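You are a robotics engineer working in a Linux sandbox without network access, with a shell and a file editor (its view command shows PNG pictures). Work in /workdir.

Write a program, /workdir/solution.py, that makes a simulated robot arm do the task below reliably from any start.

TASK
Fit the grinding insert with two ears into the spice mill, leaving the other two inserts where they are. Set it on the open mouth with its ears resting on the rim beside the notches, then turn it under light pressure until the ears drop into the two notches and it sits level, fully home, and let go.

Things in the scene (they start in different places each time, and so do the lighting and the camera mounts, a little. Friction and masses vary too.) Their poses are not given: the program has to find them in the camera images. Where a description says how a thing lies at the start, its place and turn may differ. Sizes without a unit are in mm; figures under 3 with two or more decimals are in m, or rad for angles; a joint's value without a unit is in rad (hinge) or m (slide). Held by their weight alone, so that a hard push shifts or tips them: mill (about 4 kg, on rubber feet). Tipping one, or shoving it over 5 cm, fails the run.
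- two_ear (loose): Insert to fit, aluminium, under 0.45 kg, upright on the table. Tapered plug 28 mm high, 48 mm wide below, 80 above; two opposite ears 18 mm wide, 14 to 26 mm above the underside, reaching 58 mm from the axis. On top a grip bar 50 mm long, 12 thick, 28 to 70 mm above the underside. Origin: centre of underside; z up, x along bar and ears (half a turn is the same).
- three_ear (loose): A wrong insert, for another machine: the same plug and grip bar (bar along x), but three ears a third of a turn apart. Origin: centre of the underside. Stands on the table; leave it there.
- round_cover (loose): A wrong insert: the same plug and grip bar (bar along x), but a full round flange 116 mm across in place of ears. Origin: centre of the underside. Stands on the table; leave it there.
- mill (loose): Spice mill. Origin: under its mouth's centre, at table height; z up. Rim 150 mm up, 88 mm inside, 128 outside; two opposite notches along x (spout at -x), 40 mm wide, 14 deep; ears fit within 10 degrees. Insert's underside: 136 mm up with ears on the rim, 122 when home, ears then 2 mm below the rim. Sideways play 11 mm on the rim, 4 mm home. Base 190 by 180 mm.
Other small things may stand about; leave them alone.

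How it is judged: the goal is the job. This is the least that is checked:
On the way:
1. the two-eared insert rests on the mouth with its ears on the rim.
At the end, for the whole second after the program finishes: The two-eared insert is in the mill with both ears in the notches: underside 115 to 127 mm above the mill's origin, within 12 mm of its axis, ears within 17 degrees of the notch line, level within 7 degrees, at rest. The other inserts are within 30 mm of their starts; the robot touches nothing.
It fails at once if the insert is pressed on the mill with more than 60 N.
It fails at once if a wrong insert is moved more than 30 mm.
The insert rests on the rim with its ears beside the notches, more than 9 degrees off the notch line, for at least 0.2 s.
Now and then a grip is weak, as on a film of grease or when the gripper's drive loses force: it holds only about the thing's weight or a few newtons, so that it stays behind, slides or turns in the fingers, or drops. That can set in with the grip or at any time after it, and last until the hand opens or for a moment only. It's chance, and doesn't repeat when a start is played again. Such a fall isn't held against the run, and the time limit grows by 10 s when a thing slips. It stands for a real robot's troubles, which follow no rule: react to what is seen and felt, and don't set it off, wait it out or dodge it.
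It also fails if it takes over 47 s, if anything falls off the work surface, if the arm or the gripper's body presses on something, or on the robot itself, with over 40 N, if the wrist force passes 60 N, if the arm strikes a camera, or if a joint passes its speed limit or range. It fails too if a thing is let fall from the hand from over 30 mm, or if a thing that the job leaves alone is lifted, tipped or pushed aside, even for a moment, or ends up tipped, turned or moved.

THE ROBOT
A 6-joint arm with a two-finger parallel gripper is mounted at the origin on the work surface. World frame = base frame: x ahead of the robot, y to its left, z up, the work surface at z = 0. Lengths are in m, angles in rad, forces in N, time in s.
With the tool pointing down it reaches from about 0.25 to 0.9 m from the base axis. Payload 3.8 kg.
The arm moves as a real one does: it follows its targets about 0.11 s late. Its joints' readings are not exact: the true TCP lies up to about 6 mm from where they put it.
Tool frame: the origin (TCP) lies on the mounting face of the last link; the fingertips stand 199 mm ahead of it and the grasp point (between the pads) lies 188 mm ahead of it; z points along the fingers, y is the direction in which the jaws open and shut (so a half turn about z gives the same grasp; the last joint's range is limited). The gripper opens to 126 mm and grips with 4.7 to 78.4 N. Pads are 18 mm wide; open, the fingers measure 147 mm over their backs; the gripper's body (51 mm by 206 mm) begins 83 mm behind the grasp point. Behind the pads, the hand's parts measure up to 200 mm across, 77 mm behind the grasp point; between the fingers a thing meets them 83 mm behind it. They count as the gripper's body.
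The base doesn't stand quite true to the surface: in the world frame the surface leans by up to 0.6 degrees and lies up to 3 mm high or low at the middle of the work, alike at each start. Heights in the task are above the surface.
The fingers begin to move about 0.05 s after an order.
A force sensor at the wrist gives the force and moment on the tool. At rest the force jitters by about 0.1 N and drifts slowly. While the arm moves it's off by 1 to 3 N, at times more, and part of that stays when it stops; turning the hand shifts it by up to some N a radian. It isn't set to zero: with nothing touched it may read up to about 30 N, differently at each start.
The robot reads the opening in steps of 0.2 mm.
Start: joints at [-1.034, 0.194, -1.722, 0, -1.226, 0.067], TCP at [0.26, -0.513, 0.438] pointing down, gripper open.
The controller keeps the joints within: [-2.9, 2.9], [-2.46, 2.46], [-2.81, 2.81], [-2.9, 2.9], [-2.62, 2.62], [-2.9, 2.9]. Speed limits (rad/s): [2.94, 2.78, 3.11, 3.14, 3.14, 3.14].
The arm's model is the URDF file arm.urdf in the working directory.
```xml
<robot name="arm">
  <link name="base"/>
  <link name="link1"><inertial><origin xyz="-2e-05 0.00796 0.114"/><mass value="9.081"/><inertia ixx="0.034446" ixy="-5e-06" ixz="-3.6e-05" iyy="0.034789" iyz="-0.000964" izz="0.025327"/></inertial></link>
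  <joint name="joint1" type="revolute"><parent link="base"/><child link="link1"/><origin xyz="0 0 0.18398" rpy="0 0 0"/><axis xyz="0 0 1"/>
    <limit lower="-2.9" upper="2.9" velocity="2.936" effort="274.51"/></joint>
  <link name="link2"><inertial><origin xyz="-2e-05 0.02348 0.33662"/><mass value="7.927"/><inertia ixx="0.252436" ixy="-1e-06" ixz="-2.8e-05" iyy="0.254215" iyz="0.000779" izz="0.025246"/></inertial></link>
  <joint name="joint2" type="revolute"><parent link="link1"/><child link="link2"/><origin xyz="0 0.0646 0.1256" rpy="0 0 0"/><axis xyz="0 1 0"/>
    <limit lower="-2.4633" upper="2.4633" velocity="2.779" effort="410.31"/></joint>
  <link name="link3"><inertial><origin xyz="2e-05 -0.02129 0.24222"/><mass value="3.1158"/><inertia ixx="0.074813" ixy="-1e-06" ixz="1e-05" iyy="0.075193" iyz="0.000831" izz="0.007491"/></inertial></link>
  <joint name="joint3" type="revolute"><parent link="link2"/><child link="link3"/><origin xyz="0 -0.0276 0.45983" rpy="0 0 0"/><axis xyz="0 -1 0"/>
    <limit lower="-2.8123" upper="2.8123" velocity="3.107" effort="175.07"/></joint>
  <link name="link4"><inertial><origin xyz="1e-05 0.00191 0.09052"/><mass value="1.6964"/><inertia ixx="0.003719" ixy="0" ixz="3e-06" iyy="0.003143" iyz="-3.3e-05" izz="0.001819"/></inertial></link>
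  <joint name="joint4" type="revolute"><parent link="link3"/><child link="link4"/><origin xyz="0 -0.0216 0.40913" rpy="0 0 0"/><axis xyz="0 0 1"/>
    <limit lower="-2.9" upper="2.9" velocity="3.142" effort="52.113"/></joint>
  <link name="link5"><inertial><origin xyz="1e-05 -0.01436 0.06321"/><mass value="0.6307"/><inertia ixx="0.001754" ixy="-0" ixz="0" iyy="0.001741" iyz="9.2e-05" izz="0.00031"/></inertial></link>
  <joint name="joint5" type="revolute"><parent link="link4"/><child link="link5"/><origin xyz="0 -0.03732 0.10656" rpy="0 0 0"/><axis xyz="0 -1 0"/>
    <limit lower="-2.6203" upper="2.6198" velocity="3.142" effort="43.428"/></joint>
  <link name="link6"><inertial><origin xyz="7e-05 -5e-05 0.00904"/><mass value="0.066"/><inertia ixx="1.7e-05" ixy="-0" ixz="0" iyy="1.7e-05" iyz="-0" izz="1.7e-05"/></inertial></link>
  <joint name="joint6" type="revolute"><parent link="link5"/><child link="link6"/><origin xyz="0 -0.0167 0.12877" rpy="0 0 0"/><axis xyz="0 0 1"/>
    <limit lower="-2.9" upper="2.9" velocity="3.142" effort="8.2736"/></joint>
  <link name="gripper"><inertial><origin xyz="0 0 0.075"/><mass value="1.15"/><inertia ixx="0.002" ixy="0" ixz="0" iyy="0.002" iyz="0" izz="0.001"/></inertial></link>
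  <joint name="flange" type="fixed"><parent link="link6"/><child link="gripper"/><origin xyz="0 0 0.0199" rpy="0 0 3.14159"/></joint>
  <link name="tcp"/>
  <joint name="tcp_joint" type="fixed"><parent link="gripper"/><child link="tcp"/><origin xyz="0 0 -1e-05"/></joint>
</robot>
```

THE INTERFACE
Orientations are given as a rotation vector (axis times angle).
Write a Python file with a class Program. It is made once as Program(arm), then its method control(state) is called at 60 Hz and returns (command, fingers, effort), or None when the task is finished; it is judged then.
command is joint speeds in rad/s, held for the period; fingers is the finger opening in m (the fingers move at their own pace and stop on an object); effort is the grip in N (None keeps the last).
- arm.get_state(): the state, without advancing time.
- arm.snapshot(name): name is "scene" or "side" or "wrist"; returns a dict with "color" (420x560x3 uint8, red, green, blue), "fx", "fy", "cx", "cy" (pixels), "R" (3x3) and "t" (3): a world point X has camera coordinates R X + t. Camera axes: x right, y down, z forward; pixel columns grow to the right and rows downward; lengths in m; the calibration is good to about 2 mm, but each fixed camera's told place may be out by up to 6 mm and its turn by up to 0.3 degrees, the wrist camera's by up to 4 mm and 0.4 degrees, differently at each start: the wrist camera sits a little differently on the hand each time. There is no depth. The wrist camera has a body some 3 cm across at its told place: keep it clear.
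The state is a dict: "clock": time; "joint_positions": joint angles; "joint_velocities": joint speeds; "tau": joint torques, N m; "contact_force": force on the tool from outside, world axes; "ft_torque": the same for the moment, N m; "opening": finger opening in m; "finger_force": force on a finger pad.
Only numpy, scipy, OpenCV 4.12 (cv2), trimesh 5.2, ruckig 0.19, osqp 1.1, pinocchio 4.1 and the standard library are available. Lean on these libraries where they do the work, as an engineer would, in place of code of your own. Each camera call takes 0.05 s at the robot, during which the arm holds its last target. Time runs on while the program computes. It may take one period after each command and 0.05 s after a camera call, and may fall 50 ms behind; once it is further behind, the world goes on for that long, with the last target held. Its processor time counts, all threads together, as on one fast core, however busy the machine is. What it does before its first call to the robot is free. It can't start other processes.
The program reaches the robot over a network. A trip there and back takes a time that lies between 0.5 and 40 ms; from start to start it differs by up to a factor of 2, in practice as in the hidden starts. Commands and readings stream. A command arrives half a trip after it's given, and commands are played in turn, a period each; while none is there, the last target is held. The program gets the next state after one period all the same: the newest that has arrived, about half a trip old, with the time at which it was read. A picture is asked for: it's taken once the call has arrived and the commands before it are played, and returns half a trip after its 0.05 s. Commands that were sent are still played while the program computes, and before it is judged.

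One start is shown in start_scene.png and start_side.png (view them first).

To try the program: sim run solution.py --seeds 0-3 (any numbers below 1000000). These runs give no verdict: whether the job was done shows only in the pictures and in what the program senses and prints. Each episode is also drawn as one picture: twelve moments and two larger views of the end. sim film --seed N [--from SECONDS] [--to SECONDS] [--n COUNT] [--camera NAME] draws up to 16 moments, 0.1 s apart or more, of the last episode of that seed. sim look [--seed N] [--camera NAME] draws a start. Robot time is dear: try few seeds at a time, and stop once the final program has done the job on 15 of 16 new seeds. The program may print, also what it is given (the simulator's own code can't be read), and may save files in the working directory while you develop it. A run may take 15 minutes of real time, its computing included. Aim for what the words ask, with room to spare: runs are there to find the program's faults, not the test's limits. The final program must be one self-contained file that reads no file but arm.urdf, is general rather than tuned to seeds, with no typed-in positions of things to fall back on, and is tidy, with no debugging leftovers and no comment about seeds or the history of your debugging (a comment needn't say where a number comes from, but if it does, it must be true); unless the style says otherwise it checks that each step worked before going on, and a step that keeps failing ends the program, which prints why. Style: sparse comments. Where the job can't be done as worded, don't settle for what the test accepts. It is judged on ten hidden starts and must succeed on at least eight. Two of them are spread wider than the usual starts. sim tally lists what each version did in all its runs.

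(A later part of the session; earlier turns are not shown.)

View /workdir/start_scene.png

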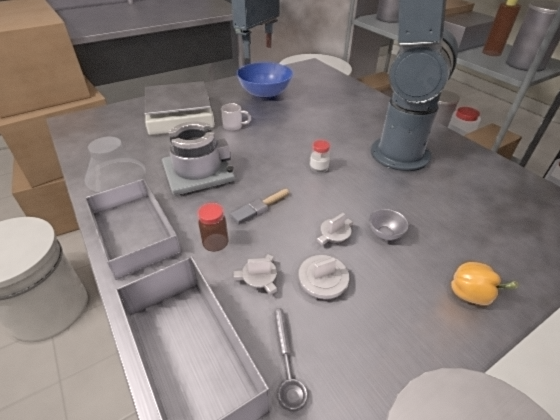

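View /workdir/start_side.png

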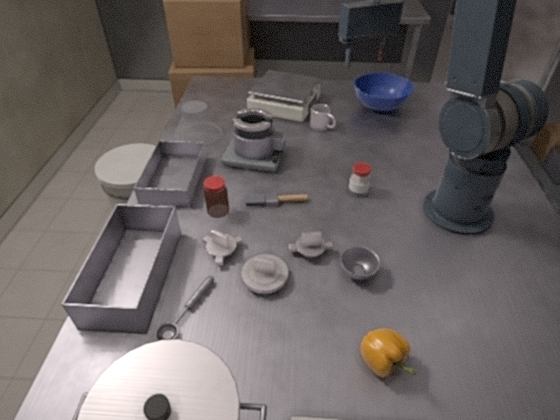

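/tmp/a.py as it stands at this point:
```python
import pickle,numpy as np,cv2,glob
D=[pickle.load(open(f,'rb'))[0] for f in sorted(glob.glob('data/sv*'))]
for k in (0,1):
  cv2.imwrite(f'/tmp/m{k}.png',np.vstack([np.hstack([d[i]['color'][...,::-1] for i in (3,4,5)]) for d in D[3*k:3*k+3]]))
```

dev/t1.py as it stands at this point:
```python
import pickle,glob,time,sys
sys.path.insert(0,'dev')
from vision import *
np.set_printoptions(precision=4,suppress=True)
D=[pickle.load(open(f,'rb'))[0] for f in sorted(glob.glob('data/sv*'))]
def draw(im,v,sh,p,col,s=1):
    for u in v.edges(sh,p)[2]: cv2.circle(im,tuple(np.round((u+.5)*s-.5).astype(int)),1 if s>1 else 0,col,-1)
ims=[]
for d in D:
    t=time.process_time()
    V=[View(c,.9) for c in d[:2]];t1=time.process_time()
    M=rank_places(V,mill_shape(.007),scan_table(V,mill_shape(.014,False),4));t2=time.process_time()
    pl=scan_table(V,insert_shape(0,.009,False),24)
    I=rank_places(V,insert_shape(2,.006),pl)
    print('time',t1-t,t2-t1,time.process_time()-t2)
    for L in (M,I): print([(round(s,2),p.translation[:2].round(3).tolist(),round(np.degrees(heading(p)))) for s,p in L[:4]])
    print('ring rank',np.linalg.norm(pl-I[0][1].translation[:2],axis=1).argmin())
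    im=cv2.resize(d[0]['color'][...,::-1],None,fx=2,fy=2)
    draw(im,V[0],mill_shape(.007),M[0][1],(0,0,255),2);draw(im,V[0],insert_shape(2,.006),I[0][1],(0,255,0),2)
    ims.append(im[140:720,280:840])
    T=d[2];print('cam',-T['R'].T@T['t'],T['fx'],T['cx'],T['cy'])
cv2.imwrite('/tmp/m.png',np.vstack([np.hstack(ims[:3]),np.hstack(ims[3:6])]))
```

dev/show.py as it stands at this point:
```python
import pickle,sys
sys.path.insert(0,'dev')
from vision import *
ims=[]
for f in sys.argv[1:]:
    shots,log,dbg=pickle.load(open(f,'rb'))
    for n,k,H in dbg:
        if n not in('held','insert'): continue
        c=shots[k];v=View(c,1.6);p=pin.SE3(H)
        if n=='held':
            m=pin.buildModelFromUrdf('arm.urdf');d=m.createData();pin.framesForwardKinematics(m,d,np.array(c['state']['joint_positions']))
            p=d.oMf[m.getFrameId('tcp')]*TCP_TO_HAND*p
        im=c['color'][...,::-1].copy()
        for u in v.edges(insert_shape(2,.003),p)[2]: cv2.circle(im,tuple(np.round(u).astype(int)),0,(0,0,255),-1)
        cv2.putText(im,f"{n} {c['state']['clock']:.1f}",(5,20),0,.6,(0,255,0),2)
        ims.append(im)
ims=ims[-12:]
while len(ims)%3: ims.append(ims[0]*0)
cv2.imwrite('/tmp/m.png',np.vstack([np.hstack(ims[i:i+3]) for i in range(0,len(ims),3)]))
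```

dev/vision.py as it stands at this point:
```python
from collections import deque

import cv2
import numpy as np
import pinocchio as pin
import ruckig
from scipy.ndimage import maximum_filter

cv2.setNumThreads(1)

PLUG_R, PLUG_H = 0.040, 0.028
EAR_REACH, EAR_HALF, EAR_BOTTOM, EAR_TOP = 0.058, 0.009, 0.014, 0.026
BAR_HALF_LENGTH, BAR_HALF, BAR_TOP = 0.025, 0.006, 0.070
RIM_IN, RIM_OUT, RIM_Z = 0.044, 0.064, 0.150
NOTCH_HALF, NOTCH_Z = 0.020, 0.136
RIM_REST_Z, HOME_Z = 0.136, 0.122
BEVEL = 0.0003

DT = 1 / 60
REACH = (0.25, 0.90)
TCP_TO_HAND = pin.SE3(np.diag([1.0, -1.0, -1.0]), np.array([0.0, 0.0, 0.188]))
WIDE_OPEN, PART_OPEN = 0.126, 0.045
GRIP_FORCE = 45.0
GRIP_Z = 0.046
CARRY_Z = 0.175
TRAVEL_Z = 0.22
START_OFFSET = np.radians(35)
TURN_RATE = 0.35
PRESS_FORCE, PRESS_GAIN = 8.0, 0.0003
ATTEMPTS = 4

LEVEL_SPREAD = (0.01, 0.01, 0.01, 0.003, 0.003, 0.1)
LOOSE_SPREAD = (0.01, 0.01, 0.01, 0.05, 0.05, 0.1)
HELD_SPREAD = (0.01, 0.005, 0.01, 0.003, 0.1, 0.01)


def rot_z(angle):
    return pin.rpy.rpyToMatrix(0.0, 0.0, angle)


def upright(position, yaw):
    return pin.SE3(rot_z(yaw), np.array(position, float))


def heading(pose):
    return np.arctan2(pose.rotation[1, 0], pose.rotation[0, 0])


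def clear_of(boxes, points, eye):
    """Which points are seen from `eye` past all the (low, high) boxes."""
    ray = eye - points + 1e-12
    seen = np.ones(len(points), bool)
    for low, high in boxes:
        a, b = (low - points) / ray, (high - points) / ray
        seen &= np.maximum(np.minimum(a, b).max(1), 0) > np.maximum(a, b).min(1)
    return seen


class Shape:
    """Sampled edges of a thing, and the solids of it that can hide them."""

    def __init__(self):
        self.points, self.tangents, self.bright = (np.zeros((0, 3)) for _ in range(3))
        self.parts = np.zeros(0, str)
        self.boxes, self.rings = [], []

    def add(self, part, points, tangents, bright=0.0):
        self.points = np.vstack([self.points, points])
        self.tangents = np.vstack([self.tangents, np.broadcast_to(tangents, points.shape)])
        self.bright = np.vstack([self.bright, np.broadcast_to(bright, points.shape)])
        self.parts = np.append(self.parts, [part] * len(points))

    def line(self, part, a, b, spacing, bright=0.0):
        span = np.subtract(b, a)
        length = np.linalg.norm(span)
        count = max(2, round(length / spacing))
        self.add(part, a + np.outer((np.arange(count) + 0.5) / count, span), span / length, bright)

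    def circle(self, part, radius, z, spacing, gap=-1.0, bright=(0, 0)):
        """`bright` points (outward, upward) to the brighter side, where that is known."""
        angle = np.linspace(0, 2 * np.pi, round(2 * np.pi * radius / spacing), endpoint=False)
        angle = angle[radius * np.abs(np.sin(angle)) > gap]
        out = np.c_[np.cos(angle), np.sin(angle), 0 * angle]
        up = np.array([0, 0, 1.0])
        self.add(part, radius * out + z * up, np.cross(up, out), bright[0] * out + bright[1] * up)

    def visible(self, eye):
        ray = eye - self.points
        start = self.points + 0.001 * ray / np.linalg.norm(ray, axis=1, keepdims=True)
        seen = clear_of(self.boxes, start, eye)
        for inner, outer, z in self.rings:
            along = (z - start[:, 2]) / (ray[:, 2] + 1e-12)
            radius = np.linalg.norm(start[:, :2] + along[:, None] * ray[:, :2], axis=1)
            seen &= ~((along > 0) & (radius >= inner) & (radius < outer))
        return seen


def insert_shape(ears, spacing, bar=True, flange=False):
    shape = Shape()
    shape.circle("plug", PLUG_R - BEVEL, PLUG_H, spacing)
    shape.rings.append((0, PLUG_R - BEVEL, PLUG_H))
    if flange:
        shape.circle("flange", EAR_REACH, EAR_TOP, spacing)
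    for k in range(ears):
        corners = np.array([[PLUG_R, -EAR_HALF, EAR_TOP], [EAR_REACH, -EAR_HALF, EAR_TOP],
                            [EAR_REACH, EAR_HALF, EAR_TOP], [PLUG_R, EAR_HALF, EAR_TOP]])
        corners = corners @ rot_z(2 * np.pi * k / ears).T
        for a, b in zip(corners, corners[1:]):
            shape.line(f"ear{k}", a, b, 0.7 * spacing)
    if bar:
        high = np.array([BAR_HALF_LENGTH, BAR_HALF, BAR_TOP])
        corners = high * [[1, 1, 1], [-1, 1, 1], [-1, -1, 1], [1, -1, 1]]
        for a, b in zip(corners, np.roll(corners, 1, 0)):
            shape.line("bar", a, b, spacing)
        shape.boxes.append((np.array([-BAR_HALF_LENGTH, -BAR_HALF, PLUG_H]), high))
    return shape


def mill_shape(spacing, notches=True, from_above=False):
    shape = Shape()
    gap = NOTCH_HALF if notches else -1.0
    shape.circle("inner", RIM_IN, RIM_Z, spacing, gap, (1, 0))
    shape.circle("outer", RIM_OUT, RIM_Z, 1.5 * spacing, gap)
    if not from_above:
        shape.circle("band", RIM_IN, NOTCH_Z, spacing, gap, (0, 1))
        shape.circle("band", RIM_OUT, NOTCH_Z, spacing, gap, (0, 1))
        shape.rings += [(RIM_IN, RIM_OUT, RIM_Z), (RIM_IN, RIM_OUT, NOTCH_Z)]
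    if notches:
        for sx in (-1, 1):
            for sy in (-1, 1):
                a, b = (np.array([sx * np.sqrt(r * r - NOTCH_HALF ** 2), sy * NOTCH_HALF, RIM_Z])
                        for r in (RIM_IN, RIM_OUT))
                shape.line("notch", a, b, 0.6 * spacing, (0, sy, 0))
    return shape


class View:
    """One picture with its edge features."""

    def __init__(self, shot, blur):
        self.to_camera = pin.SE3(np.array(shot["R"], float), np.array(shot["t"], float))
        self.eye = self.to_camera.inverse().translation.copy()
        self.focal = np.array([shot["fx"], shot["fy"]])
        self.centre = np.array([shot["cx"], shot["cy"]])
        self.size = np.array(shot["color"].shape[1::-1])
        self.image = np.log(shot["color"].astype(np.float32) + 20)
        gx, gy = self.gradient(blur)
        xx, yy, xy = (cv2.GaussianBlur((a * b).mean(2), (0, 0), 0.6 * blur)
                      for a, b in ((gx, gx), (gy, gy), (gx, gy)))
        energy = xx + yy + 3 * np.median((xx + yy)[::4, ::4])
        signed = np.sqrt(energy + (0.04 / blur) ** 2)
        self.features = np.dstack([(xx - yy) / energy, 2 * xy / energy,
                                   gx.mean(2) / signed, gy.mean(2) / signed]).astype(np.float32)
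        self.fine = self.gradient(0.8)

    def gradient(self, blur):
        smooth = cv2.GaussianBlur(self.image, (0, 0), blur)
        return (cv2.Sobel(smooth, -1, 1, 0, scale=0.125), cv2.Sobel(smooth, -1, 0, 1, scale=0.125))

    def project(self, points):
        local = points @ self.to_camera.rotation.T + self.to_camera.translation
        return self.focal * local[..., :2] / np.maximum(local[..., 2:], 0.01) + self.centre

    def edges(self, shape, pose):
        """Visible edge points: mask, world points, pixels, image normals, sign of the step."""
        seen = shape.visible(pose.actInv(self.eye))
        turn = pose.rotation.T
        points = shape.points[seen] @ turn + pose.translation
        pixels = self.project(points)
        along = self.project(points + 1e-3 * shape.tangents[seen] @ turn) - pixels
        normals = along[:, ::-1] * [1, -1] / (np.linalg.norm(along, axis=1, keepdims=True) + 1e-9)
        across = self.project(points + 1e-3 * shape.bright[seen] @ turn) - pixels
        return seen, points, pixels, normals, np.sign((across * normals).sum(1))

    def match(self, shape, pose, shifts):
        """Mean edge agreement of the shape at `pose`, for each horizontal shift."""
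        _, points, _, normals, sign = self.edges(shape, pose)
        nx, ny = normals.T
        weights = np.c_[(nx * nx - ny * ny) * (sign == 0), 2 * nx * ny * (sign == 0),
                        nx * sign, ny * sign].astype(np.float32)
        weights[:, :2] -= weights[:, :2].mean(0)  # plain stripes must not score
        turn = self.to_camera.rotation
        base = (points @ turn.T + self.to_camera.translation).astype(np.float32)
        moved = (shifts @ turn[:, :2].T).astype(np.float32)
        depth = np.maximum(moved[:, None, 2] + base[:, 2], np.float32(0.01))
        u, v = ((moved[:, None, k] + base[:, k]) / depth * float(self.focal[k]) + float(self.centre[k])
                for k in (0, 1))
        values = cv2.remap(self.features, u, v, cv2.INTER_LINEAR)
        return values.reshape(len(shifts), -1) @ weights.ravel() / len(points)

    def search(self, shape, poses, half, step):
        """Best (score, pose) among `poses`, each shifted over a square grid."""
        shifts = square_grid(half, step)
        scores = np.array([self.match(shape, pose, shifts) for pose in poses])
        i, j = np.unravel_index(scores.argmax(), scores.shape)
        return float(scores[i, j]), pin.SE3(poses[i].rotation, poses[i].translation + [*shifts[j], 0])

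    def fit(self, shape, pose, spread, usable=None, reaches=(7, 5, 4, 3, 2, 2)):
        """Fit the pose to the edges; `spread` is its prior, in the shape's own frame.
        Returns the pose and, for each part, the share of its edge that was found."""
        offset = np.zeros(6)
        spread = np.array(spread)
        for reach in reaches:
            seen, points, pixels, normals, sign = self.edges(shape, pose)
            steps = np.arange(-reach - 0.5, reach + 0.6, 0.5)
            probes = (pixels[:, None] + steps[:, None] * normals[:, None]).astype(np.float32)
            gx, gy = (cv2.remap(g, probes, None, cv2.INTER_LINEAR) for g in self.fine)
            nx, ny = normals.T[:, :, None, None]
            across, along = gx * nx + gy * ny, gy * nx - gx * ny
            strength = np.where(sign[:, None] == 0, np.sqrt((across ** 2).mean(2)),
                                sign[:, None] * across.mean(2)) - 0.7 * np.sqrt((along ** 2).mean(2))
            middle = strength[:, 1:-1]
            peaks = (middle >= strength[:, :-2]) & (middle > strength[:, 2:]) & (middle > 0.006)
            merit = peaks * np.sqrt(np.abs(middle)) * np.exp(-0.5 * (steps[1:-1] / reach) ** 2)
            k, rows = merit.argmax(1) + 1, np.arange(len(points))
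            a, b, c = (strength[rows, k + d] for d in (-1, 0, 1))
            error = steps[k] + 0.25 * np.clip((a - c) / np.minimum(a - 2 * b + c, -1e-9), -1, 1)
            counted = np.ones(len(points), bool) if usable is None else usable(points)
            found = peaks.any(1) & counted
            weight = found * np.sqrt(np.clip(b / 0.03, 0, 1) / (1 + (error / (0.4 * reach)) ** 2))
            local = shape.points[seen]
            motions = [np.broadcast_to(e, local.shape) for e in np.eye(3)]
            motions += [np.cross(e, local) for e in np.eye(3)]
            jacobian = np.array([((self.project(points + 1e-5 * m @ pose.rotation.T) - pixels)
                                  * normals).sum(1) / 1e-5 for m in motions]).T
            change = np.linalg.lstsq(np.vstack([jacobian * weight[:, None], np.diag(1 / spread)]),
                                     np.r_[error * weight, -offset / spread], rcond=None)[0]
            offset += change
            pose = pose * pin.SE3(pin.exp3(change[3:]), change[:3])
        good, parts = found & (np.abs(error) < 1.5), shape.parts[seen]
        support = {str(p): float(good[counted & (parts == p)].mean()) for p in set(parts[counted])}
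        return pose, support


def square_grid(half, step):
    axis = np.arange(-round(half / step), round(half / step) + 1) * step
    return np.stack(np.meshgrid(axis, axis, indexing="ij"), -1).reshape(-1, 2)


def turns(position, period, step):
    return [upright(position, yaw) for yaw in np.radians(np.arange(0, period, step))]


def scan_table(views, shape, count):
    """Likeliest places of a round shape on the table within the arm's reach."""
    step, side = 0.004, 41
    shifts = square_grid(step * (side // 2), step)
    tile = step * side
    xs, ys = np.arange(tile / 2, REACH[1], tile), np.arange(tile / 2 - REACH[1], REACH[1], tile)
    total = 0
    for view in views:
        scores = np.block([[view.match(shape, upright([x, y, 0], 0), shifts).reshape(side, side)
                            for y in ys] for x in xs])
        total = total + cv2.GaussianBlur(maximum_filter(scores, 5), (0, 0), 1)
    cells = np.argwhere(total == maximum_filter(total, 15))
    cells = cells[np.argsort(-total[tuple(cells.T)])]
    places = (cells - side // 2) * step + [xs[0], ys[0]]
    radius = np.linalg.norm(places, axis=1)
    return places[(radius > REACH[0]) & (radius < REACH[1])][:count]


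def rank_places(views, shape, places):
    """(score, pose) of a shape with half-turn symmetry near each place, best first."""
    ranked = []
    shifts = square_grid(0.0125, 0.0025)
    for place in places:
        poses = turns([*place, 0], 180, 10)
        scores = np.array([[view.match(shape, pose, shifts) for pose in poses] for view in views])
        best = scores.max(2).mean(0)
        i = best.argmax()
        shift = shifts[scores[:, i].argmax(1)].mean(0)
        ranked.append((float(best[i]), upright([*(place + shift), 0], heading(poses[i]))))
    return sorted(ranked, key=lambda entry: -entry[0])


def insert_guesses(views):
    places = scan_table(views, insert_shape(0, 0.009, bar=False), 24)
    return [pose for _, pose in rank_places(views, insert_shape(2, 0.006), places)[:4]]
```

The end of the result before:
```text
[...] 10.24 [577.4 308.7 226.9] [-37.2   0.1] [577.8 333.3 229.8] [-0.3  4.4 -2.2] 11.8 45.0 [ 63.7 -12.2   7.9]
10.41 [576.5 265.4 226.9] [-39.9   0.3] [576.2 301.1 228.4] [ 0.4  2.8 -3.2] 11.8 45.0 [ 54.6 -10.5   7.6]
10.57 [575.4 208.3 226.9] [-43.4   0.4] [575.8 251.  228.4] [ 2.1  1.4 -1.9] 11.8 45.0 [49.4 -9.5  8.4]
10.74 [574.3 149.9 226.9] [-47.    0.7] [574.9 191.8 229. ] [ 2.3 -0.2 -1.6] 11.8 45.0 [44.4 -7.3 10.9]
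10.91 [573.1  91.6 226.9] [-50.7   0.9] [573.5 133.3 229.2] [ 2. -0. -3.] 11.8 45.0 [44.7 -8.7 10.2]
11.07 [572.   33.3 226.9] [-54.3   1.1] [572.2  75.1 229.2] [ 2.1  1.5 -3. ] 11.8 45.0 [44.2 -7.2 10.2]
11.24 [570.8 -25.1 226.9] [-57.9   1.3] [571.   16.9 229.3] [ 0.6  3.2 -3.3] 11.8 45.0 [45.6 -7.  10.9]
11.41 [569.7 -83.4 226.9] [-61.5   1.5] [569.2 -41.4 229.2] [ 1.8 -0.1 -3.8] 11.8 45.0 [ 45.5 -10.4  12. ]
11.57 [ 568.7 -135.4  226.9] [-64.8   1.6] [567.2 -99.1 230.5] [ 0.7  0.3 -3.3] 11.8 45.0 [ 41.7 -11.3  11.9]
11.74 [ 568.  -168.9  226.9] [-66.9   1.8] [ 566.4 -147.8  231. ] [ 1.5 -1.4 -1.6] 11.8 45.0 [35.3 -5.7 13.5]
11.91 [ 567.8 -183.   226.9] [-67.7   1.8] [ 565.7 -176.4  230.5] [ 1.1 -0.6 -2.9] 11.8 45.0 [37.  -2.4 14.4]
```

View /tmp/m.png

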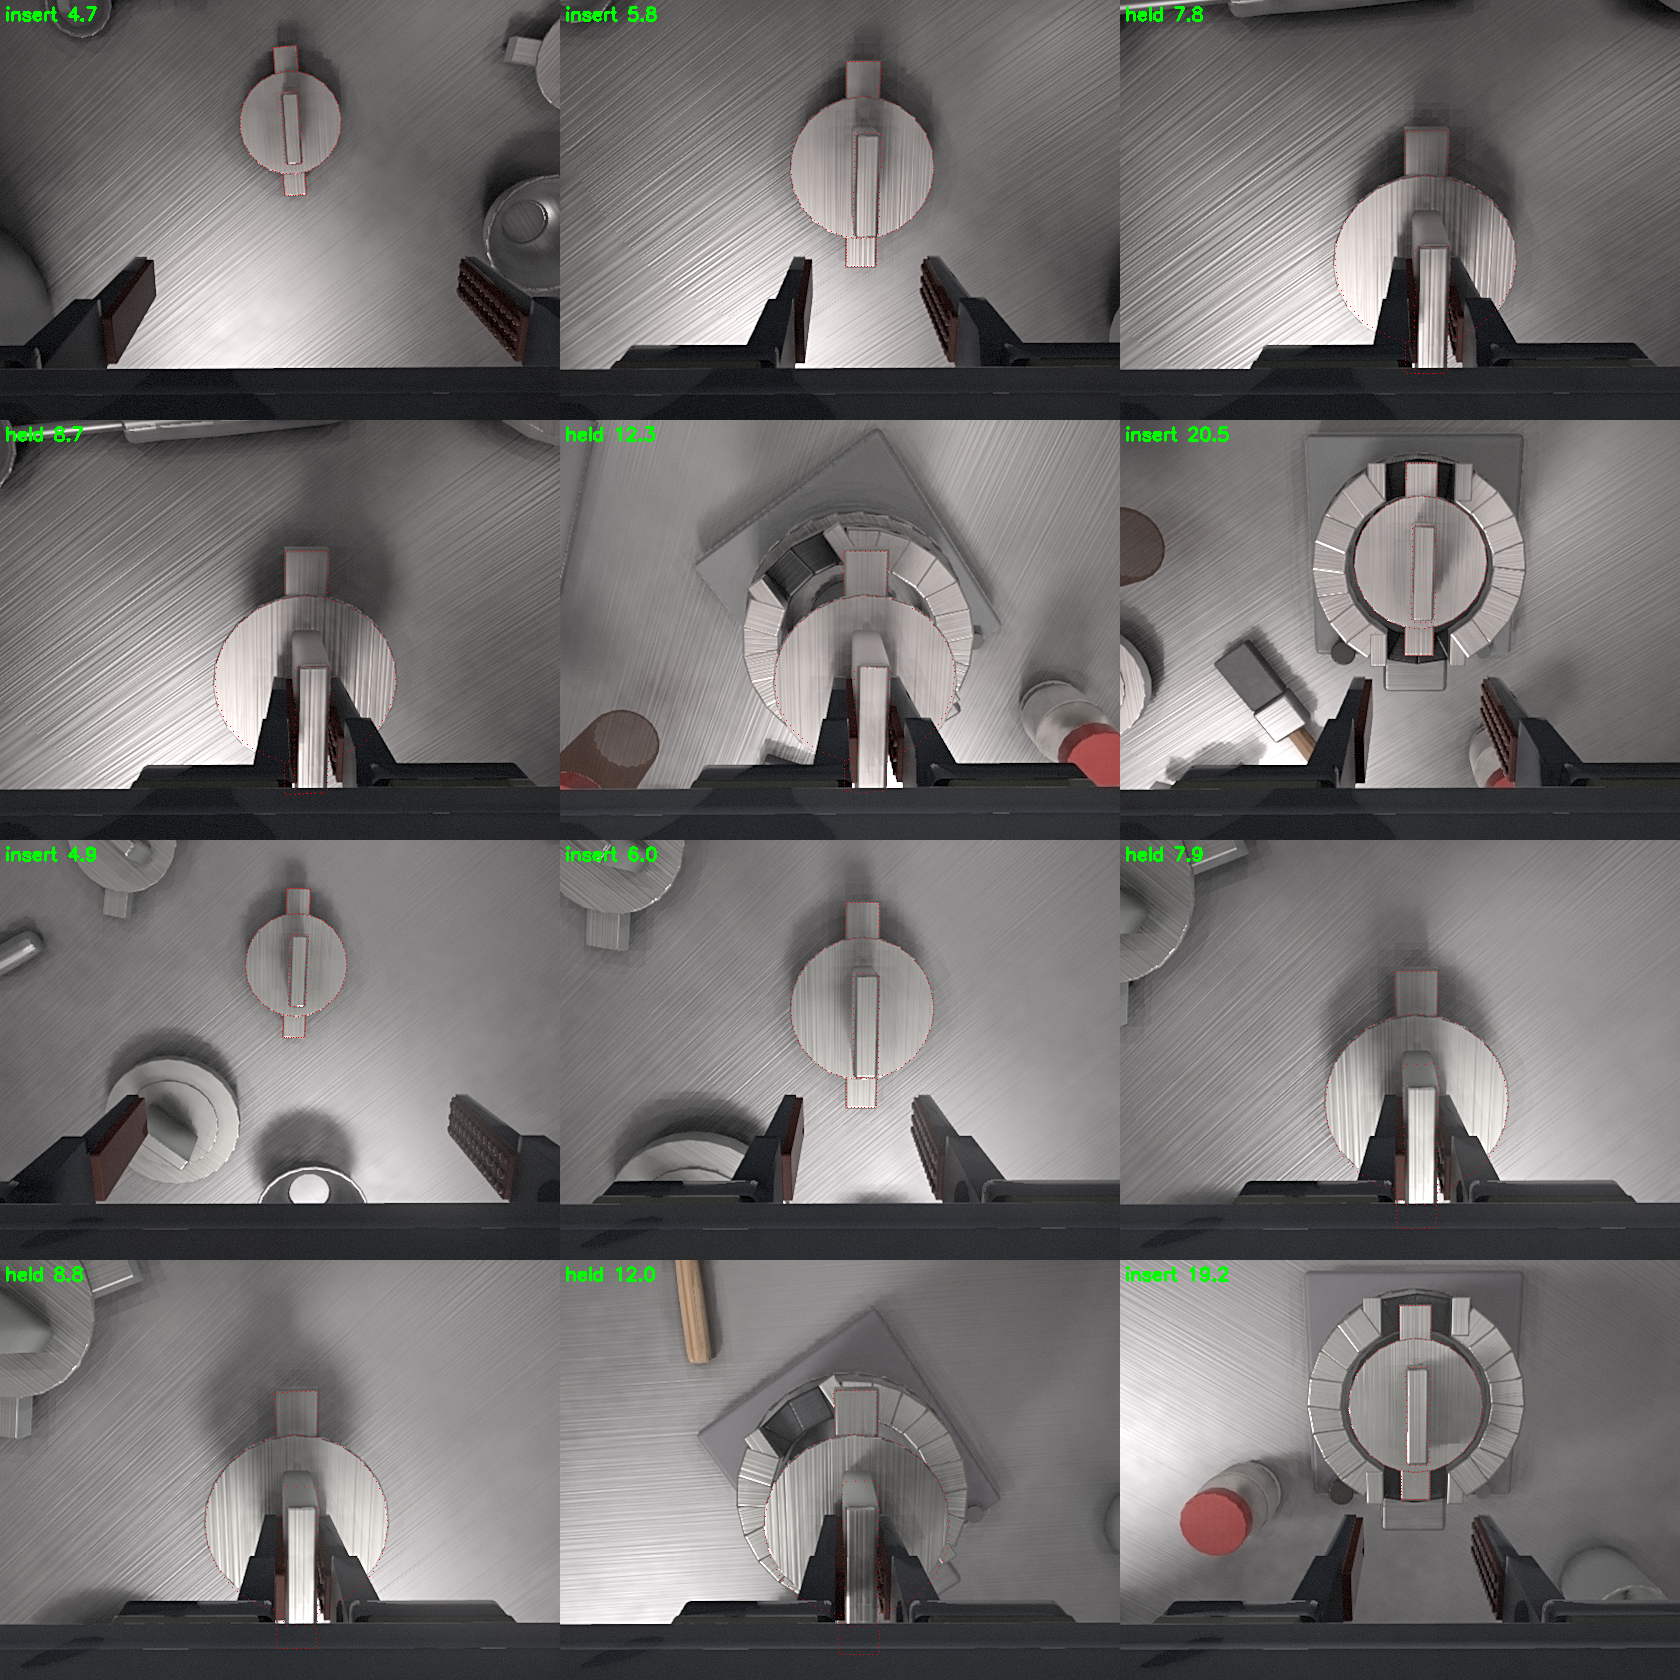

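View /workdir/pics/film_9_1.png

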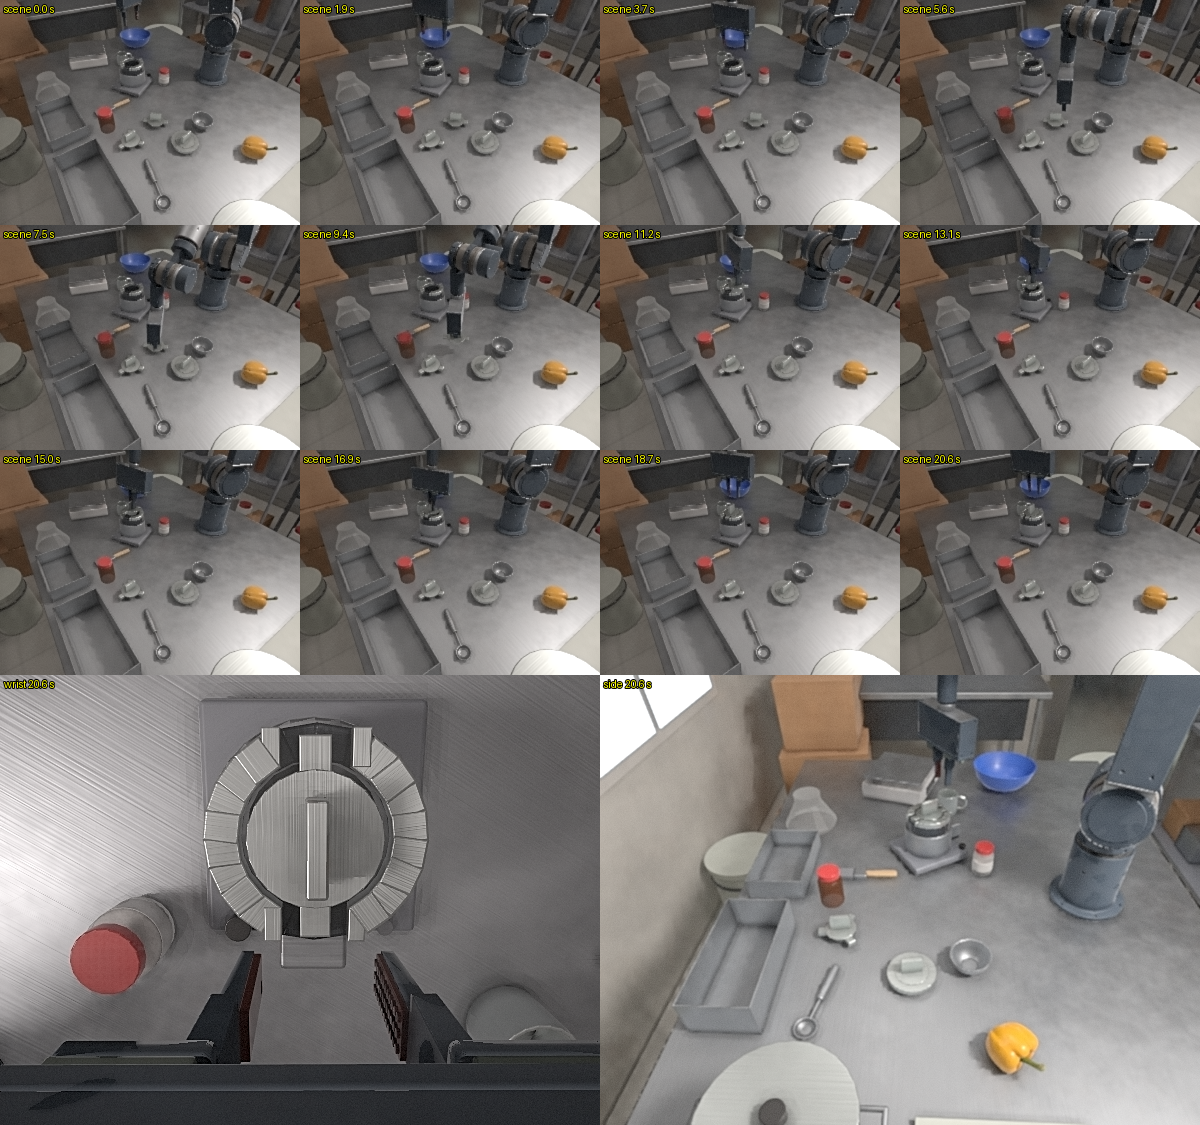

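```bash
cd /workdir; cat > /tmp/a.py <<'E'
import pickle,sys
sys.path.insert(0,'dev')
from vision import *
np.set_printoptions(precision=2,suppress=True)
m=pin.buildModelFromUrdf('arm.urdf');d=m.createData()
ims=[]
for f in ['data/run_4472502641.pkl','data/run_4470980284.pkl']:
    shots,log,dbg=pickle.load(open(f,'rb'))
    V=np.array([l[0]['joint_velocities'] for l in log]);k=np.abs(V).max(1).argmax();print(log[k][0]['clock'],V[k],log[k][0]['joint_positions'])
    for n,k,H in dbg:
        if n!='held': continue
        c=shots[k];v=View(c,1.6)
        pin.framesForwardKinematics(m,d,np.array(c['state']['joint_positions']));F=d.oMf[m.getFrameId('tcp')]*TCP_TO_HAND
        sh=insert_shape(2,.002)
        _,p=v.search(sh,[F*upright([0,0,-.046],0)],.008,.001)
        p,s=v.fit(sh,p,(.01,.01,.01,.001,.001,.01),lambda P:v.project(P)[:,1]<320);print((F.inverse()*p).translation*1e3)
        im=cv2.resize(c['color'][...,::-1],None,fx=3,fy=3,interpolation=cv2.INTER_CUBIC)
        for u in v.edges(sh,p)[2]: cv2.circle(im,tuple(np.round(u*3+1).astype(int)),1,(0,0,255),-1)
        ims.append(im[360:1080,600:1230])
cv2.imwrite('/tmp/m.png',np.vstack([np.hstack(ims[:3]),np.hstack(ims[3:])]))
E
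python3 /tmp/a.py
```

View /tmp/m.png

```text
1.2833 [ 1.47 -0.12  0.    0.   -0.1   0.48] [-0.6   0.05 -1.84  0.   -1.24  0.2 ]
[ -1.08  -1.3  -46.96]
[ -1.6   -1.29 -47.67]
[ -1.25  -0.64 -45.72]
4.225 [1.01 0.24 0.19 0.   0.04 2.5 ] [ 0.14 -0.04 -2.02  0.   -1.16  0.42]
[ -1.46   2.56 -46.32]
[ -1.58   2.53 -46.67]
[ -1.07   2.82 -45.19]
```

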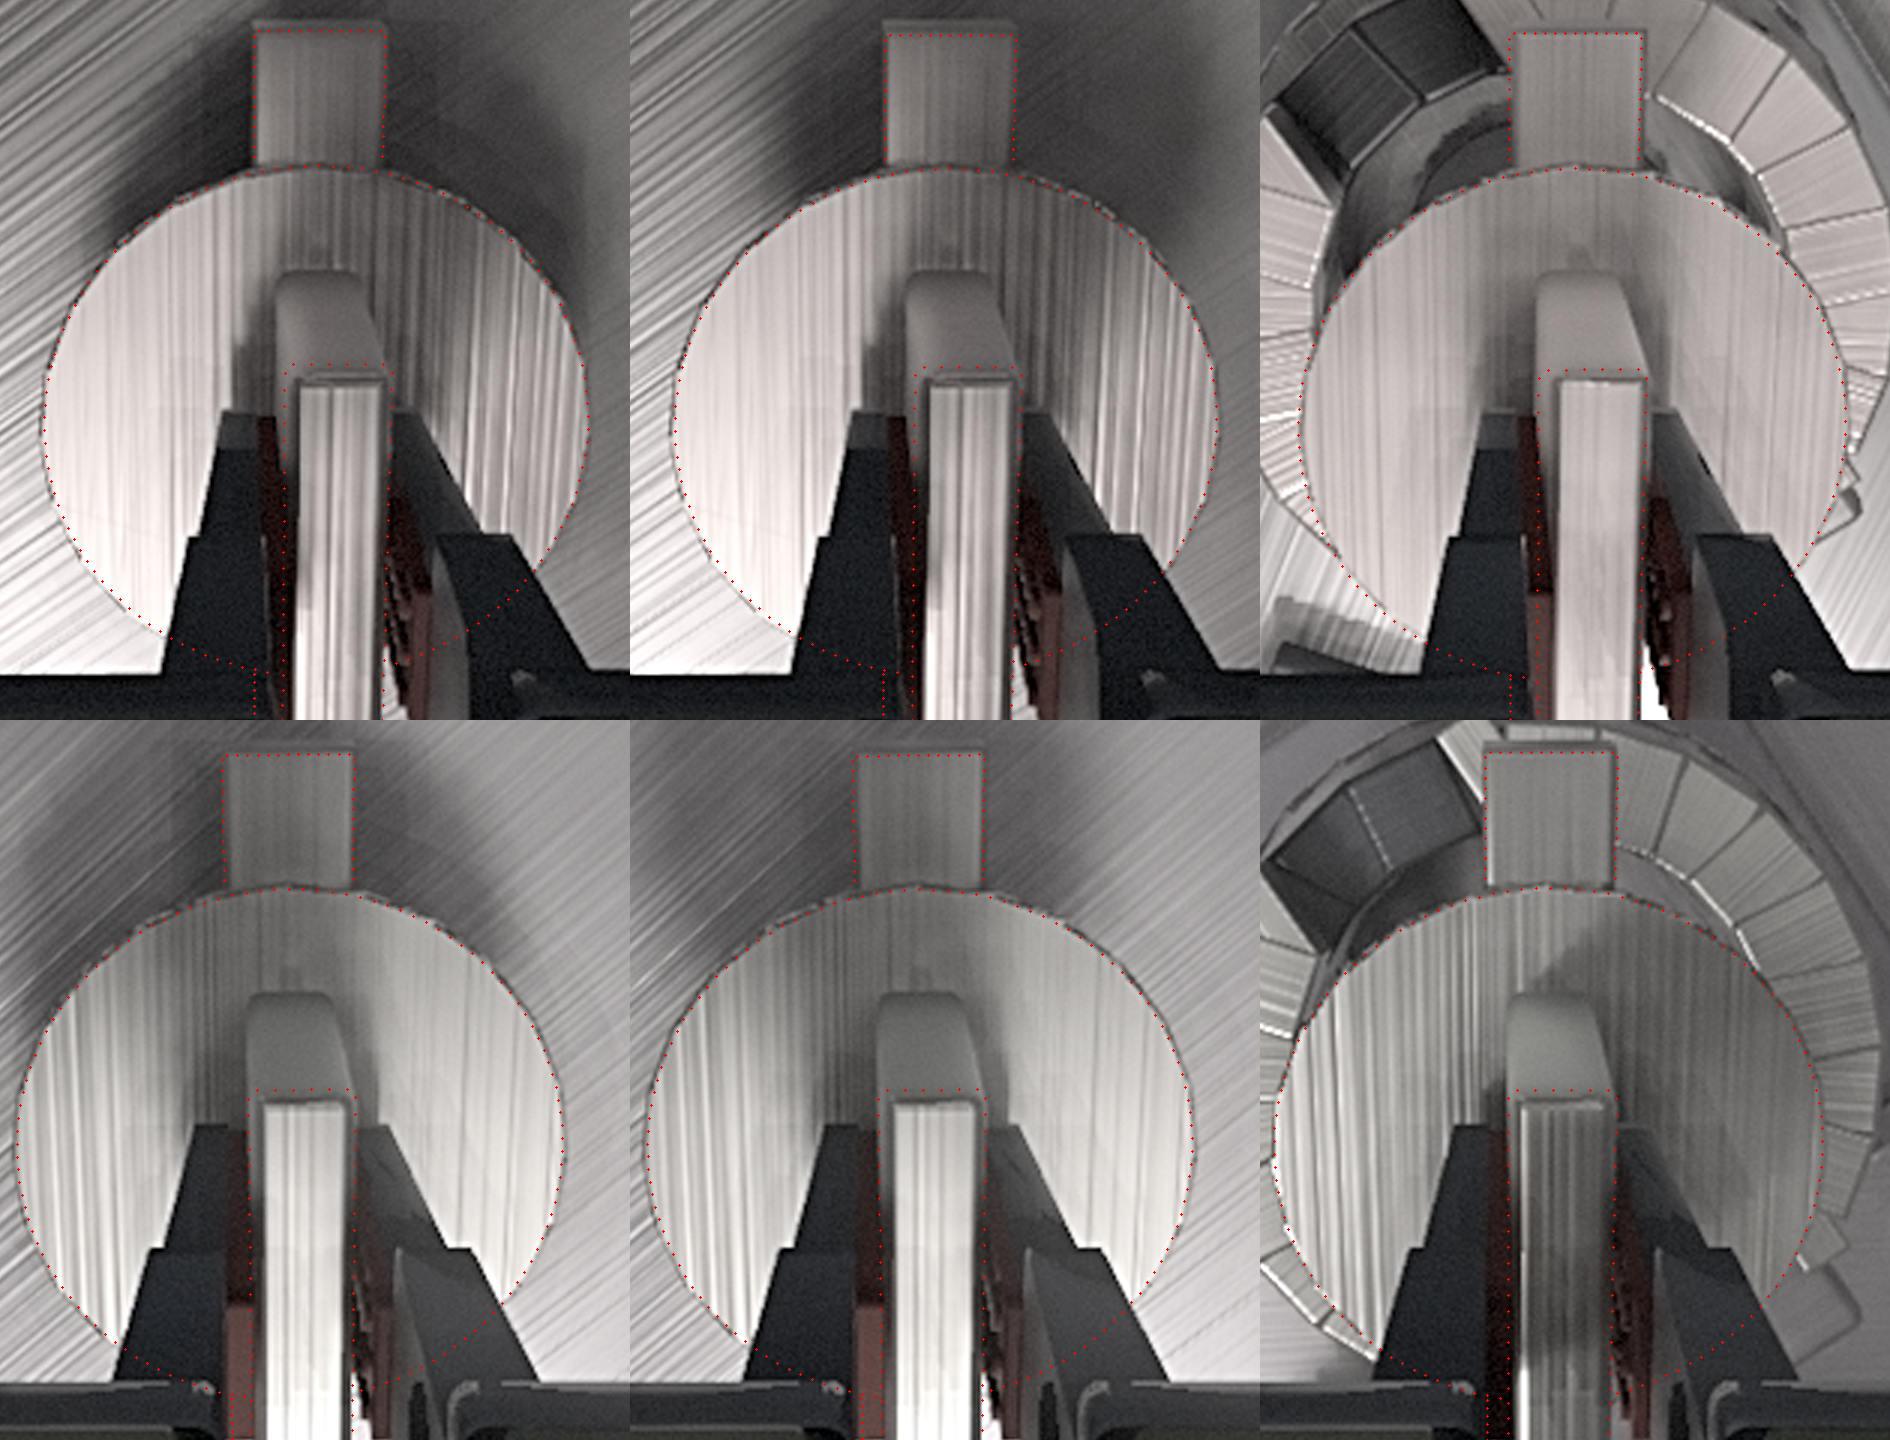

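```bash
cd /workdir; python3 - <<'E'
s=open('dev/vision.py').read()
a=s.index("    if bar:\n");b=s.index("    return shape\n\n\ndef mill_shape")
s=s[:a]+'''    if bar:
        top = np.array([BAR_HALF_LENGTH - BAR_BEVEL, BAR_HALF - BAR_BEVEL, BAR_TOP])
        for side in (-1, 1):
            shape.line("bar", top * [-1, side, 1], top * [1, side, 1], 1.5 * spacing)
            shape.line("bar", top * [side, -1, 1], top * [side, 1, 1], 0.4 * spacing)
            foot = np.array([side * BAR_HALF_LENGTH, top[1], PLUG_H])
            shape.line("foot", foot * [1, -1, 1], foot, 0.8 * spacing)
        shape.boxes.append((top * [-1, -1, 0], top))
'''+s[b:]
s=s.replace("BEVEL = 0.0003","PLUG_BEVEL, BAR_BEVEL = 0.0002, 0.0012").replace("PLUG_R - BEVEL","PLUG_R - PLUG_BEVEL")
s=s.replace(", bar=True, flange=False)",", bar=True)").replace('''    if flange:
        shape.circle("flange", EAR_REACH, EAR_TOP, spacing)
''','')
open('dev/vision.py','w').write(s)
E
cat > /tmp/a.py <<'E'
import pickle,sys,time
sys.path.insert(0,'dev')
exec(open('dev/vision.py').read()+open('dev/control.py').read())
np.set_printoptions(precision=1,suppress=True)
m=pin.buildModelFromUrdf('arm.urdf');d=m.createData()
class Rb: pass
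for f in sys.argv[1:]:
    shots,log,dbg=pickle.load(open(f,'rb'))
    for n,k,H in dbg:
        if n!='held': continue
        c=shots[k];v=View(c,1.6)
        pin.framesForwardKinematics(m,d,np.array(c['state']['joint_positions']));F=d.oMf[m.getFrameId('tcp')]*TCP_TO_HAND
        P=Rb();P.robot=Rb();P.robot.frame=lambda:F;P.robot.state=c['state'];us=Program.in_plain_view(P,v)
        sh=insert_shape(2,.002);t=time.process_time()
        poses=[F*pin.SE3(pin.rpy.rpyToMatrix(0.,p,0.),np.zeros(3))*upright([0,0,-.046-z],0) for z in np.arange(-.012,.033,.004) for p in np.radians(np.arange(-18,19,3))]
        sc,p=v.search(insert_shape(2,.004),poses,.007,.001)
        p0=F.inverse()*p
        p,s=v.fit(sh,p,HELD_SPREAD,us,reaches=(4,3,2,2));h=F.inverse()*p;print(round(sc,2),p0.translation*1e3,np.degrees(pin.rpy.matrixToRpy(p0.rotation)),h.translation*1e3,np.degrees(pin.rpy.matrixToRpy(h.rotation)),s,time.process_time()-t)
E
export OMP_NUM_THREADS=1 OPENBLAS_NUM_THREADS=1; python3 /tmp/a.py data/run_*; python3 dev/t1.py | grep -v ^cam
```

```text
0.64 [ -0.6   2.4 -53.9] [ 0. -3.  0.] [ -1.1   2.6 -47.5] [ 0.  -0.9  0.5] {'foot': 1.0, 'bar': 0.85, 'plug': 0.9384615384615385, 'ear0': 0.8974358974358975} 0.07484953699999997
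0.62 [ -0.6   2.4 -53.9] [-0. -3.  0.] [ -1.3   2.5 -47.8] [-0.  -0.8 -0.1] {'foot': 1.0, 'bar': 1.0, 'plug': 0.9538461538461539, 'ear0': 0.717948717948718} 0.07377098600000004
0.52 [ -0.3   2.8 -53.5] [ 0. -3.  0.] [ -0.6   2.6 -47.9] [ 0.  -1.3  1. ] {'foot': 0.8333333333333334, 'bar': 0.9523809523809523, 'plug': 0.8939393939393939, 'ear0': 0.9743589743589743} 0.073020996
0.58 [  0.2  -1.7 -49.9] [ 0. -3.  0.] [ -0.6  -1.4 -48.2] [ 0.  -1.7  0.3] {'foot': 1.0, 'bar': 0.7777777777777778, 'plug': 0.8939393939393939, 'ear0': 0.9487179487179487} 0.07444907700000003
0.56 [  0.2  -1.7 -49.9] [ 0. -3.  0.] [ -0.9  -1.3 -48.7] [ 0.  -1.6  0.1] {'foot': 1.0, 'bar': 0.7777777777777778, 'plug': 0.9402985074626866, 'ear0': 0.8717948717948718} 0.07372692699999994
0.5 [  0.   -1.1 -50. ] [ 0. -3.  0.] [ -1.   -1.2 -49.5] [-0.  -1.4  0.3] {'foot': 1.0, 'bar': 0.9444444444444444, 'plug': 0.8955223880597015, 'ear0': 0.8205128205128205} 0.07724088900000003
time 0.05489555199999996 0.196147742 0.26167809100000006
[(0.71, [0.561, -0.167], 150), (0.29, [0.553, -0.274], 20), (0.29, [0.552, 0.023], 170), (0.22, [0.213, -0.387], 0)]
[(0.51, [0.572, 0.342], 140), (0.39, [0.463, 0.139], 100), (0.33, [0.351, -0.122], 160), (0.32, [0.372, 0.246], 60)]
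ring rank 0
time 0.04917998800000001 0.17846125699999993 0.2598015600000001
[(0.64, [0.513, -0.241], 160), (0.31, [0.533, -0.052], 0), (0.23, [0.525, -0.162], 90), (0.18, [0.31, -0.394], 130)]
[(0.57, [0.558, 0.412], 170), (0.35, [0.294, 0.495], 150), (0.33, [0.398, -0.077], 150), (0.32, [0.742, 0.054], 170)]
ring rank 4
time 0.044366554 0.18882230600000005 0.25607754699999985
[(0.66, [0.451, -0.181], 30), (0.28, [0.426, -0.285], 30), (0.26, [0.45, -0.006], 20), (0.25, [0.4, -0.025], 50)]
[(0.43, [0.52, 0.142], 140), (0.38, [0.671, 0.175], 10), (0.35, [0.291, -0.091], 160), (0.32, [0.346, 0.26], 130)]
ring rank 5
time 0.04344129299999988 0.1862990240000002 0.2628899819999999
[(0.68, [0.57, -0.217], 10), (0.27, [0.548, -0.034], 20), (0.27, [0.634, -0.042], 150), (0.26, [0.604, -0.115], 0)]
[(0.54, [0.576, 0.199], 60), (0.4, [0.563, 0.323], 10), (0.33, [0.293, 0.488], 170), (0.32, [0.379, -0.119], 150)]
ring rank 0
time 0.04442712400000026 0.1919060779999997 0.267566736
[(0.74, [0.548, -0.138], 170), (0.31, [0.556, -0.24], 160), (0.28, [0.543, 0.034], 10), (0.26, [0.584, -0.037], 130)]
[(0.49, [0.501, 0.323], 0), (0.36, [0.457, 0.136], 140), (0.36, [0.381, 0.266], 60), (0.31, [0.365, -0.084], 170)]
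ring rank 4
time 0.045332785000000264 0.18696928299999982 0.2781755440000002
[(0.71, [0.595, -0.305], 150), (0.33, [0.614, -0.214], 0), (0.27, [0.611, -0.118], 140), (0.25, [0.295, -0.422], 150)]
[(0.46, [0.567, 0.108], 10), (0.46, [0.658, 0.214], 10), (0.3, [0.57, 0.324], 30), (0.28, [0.291, 0.489], 60)]
ring rank 3
```

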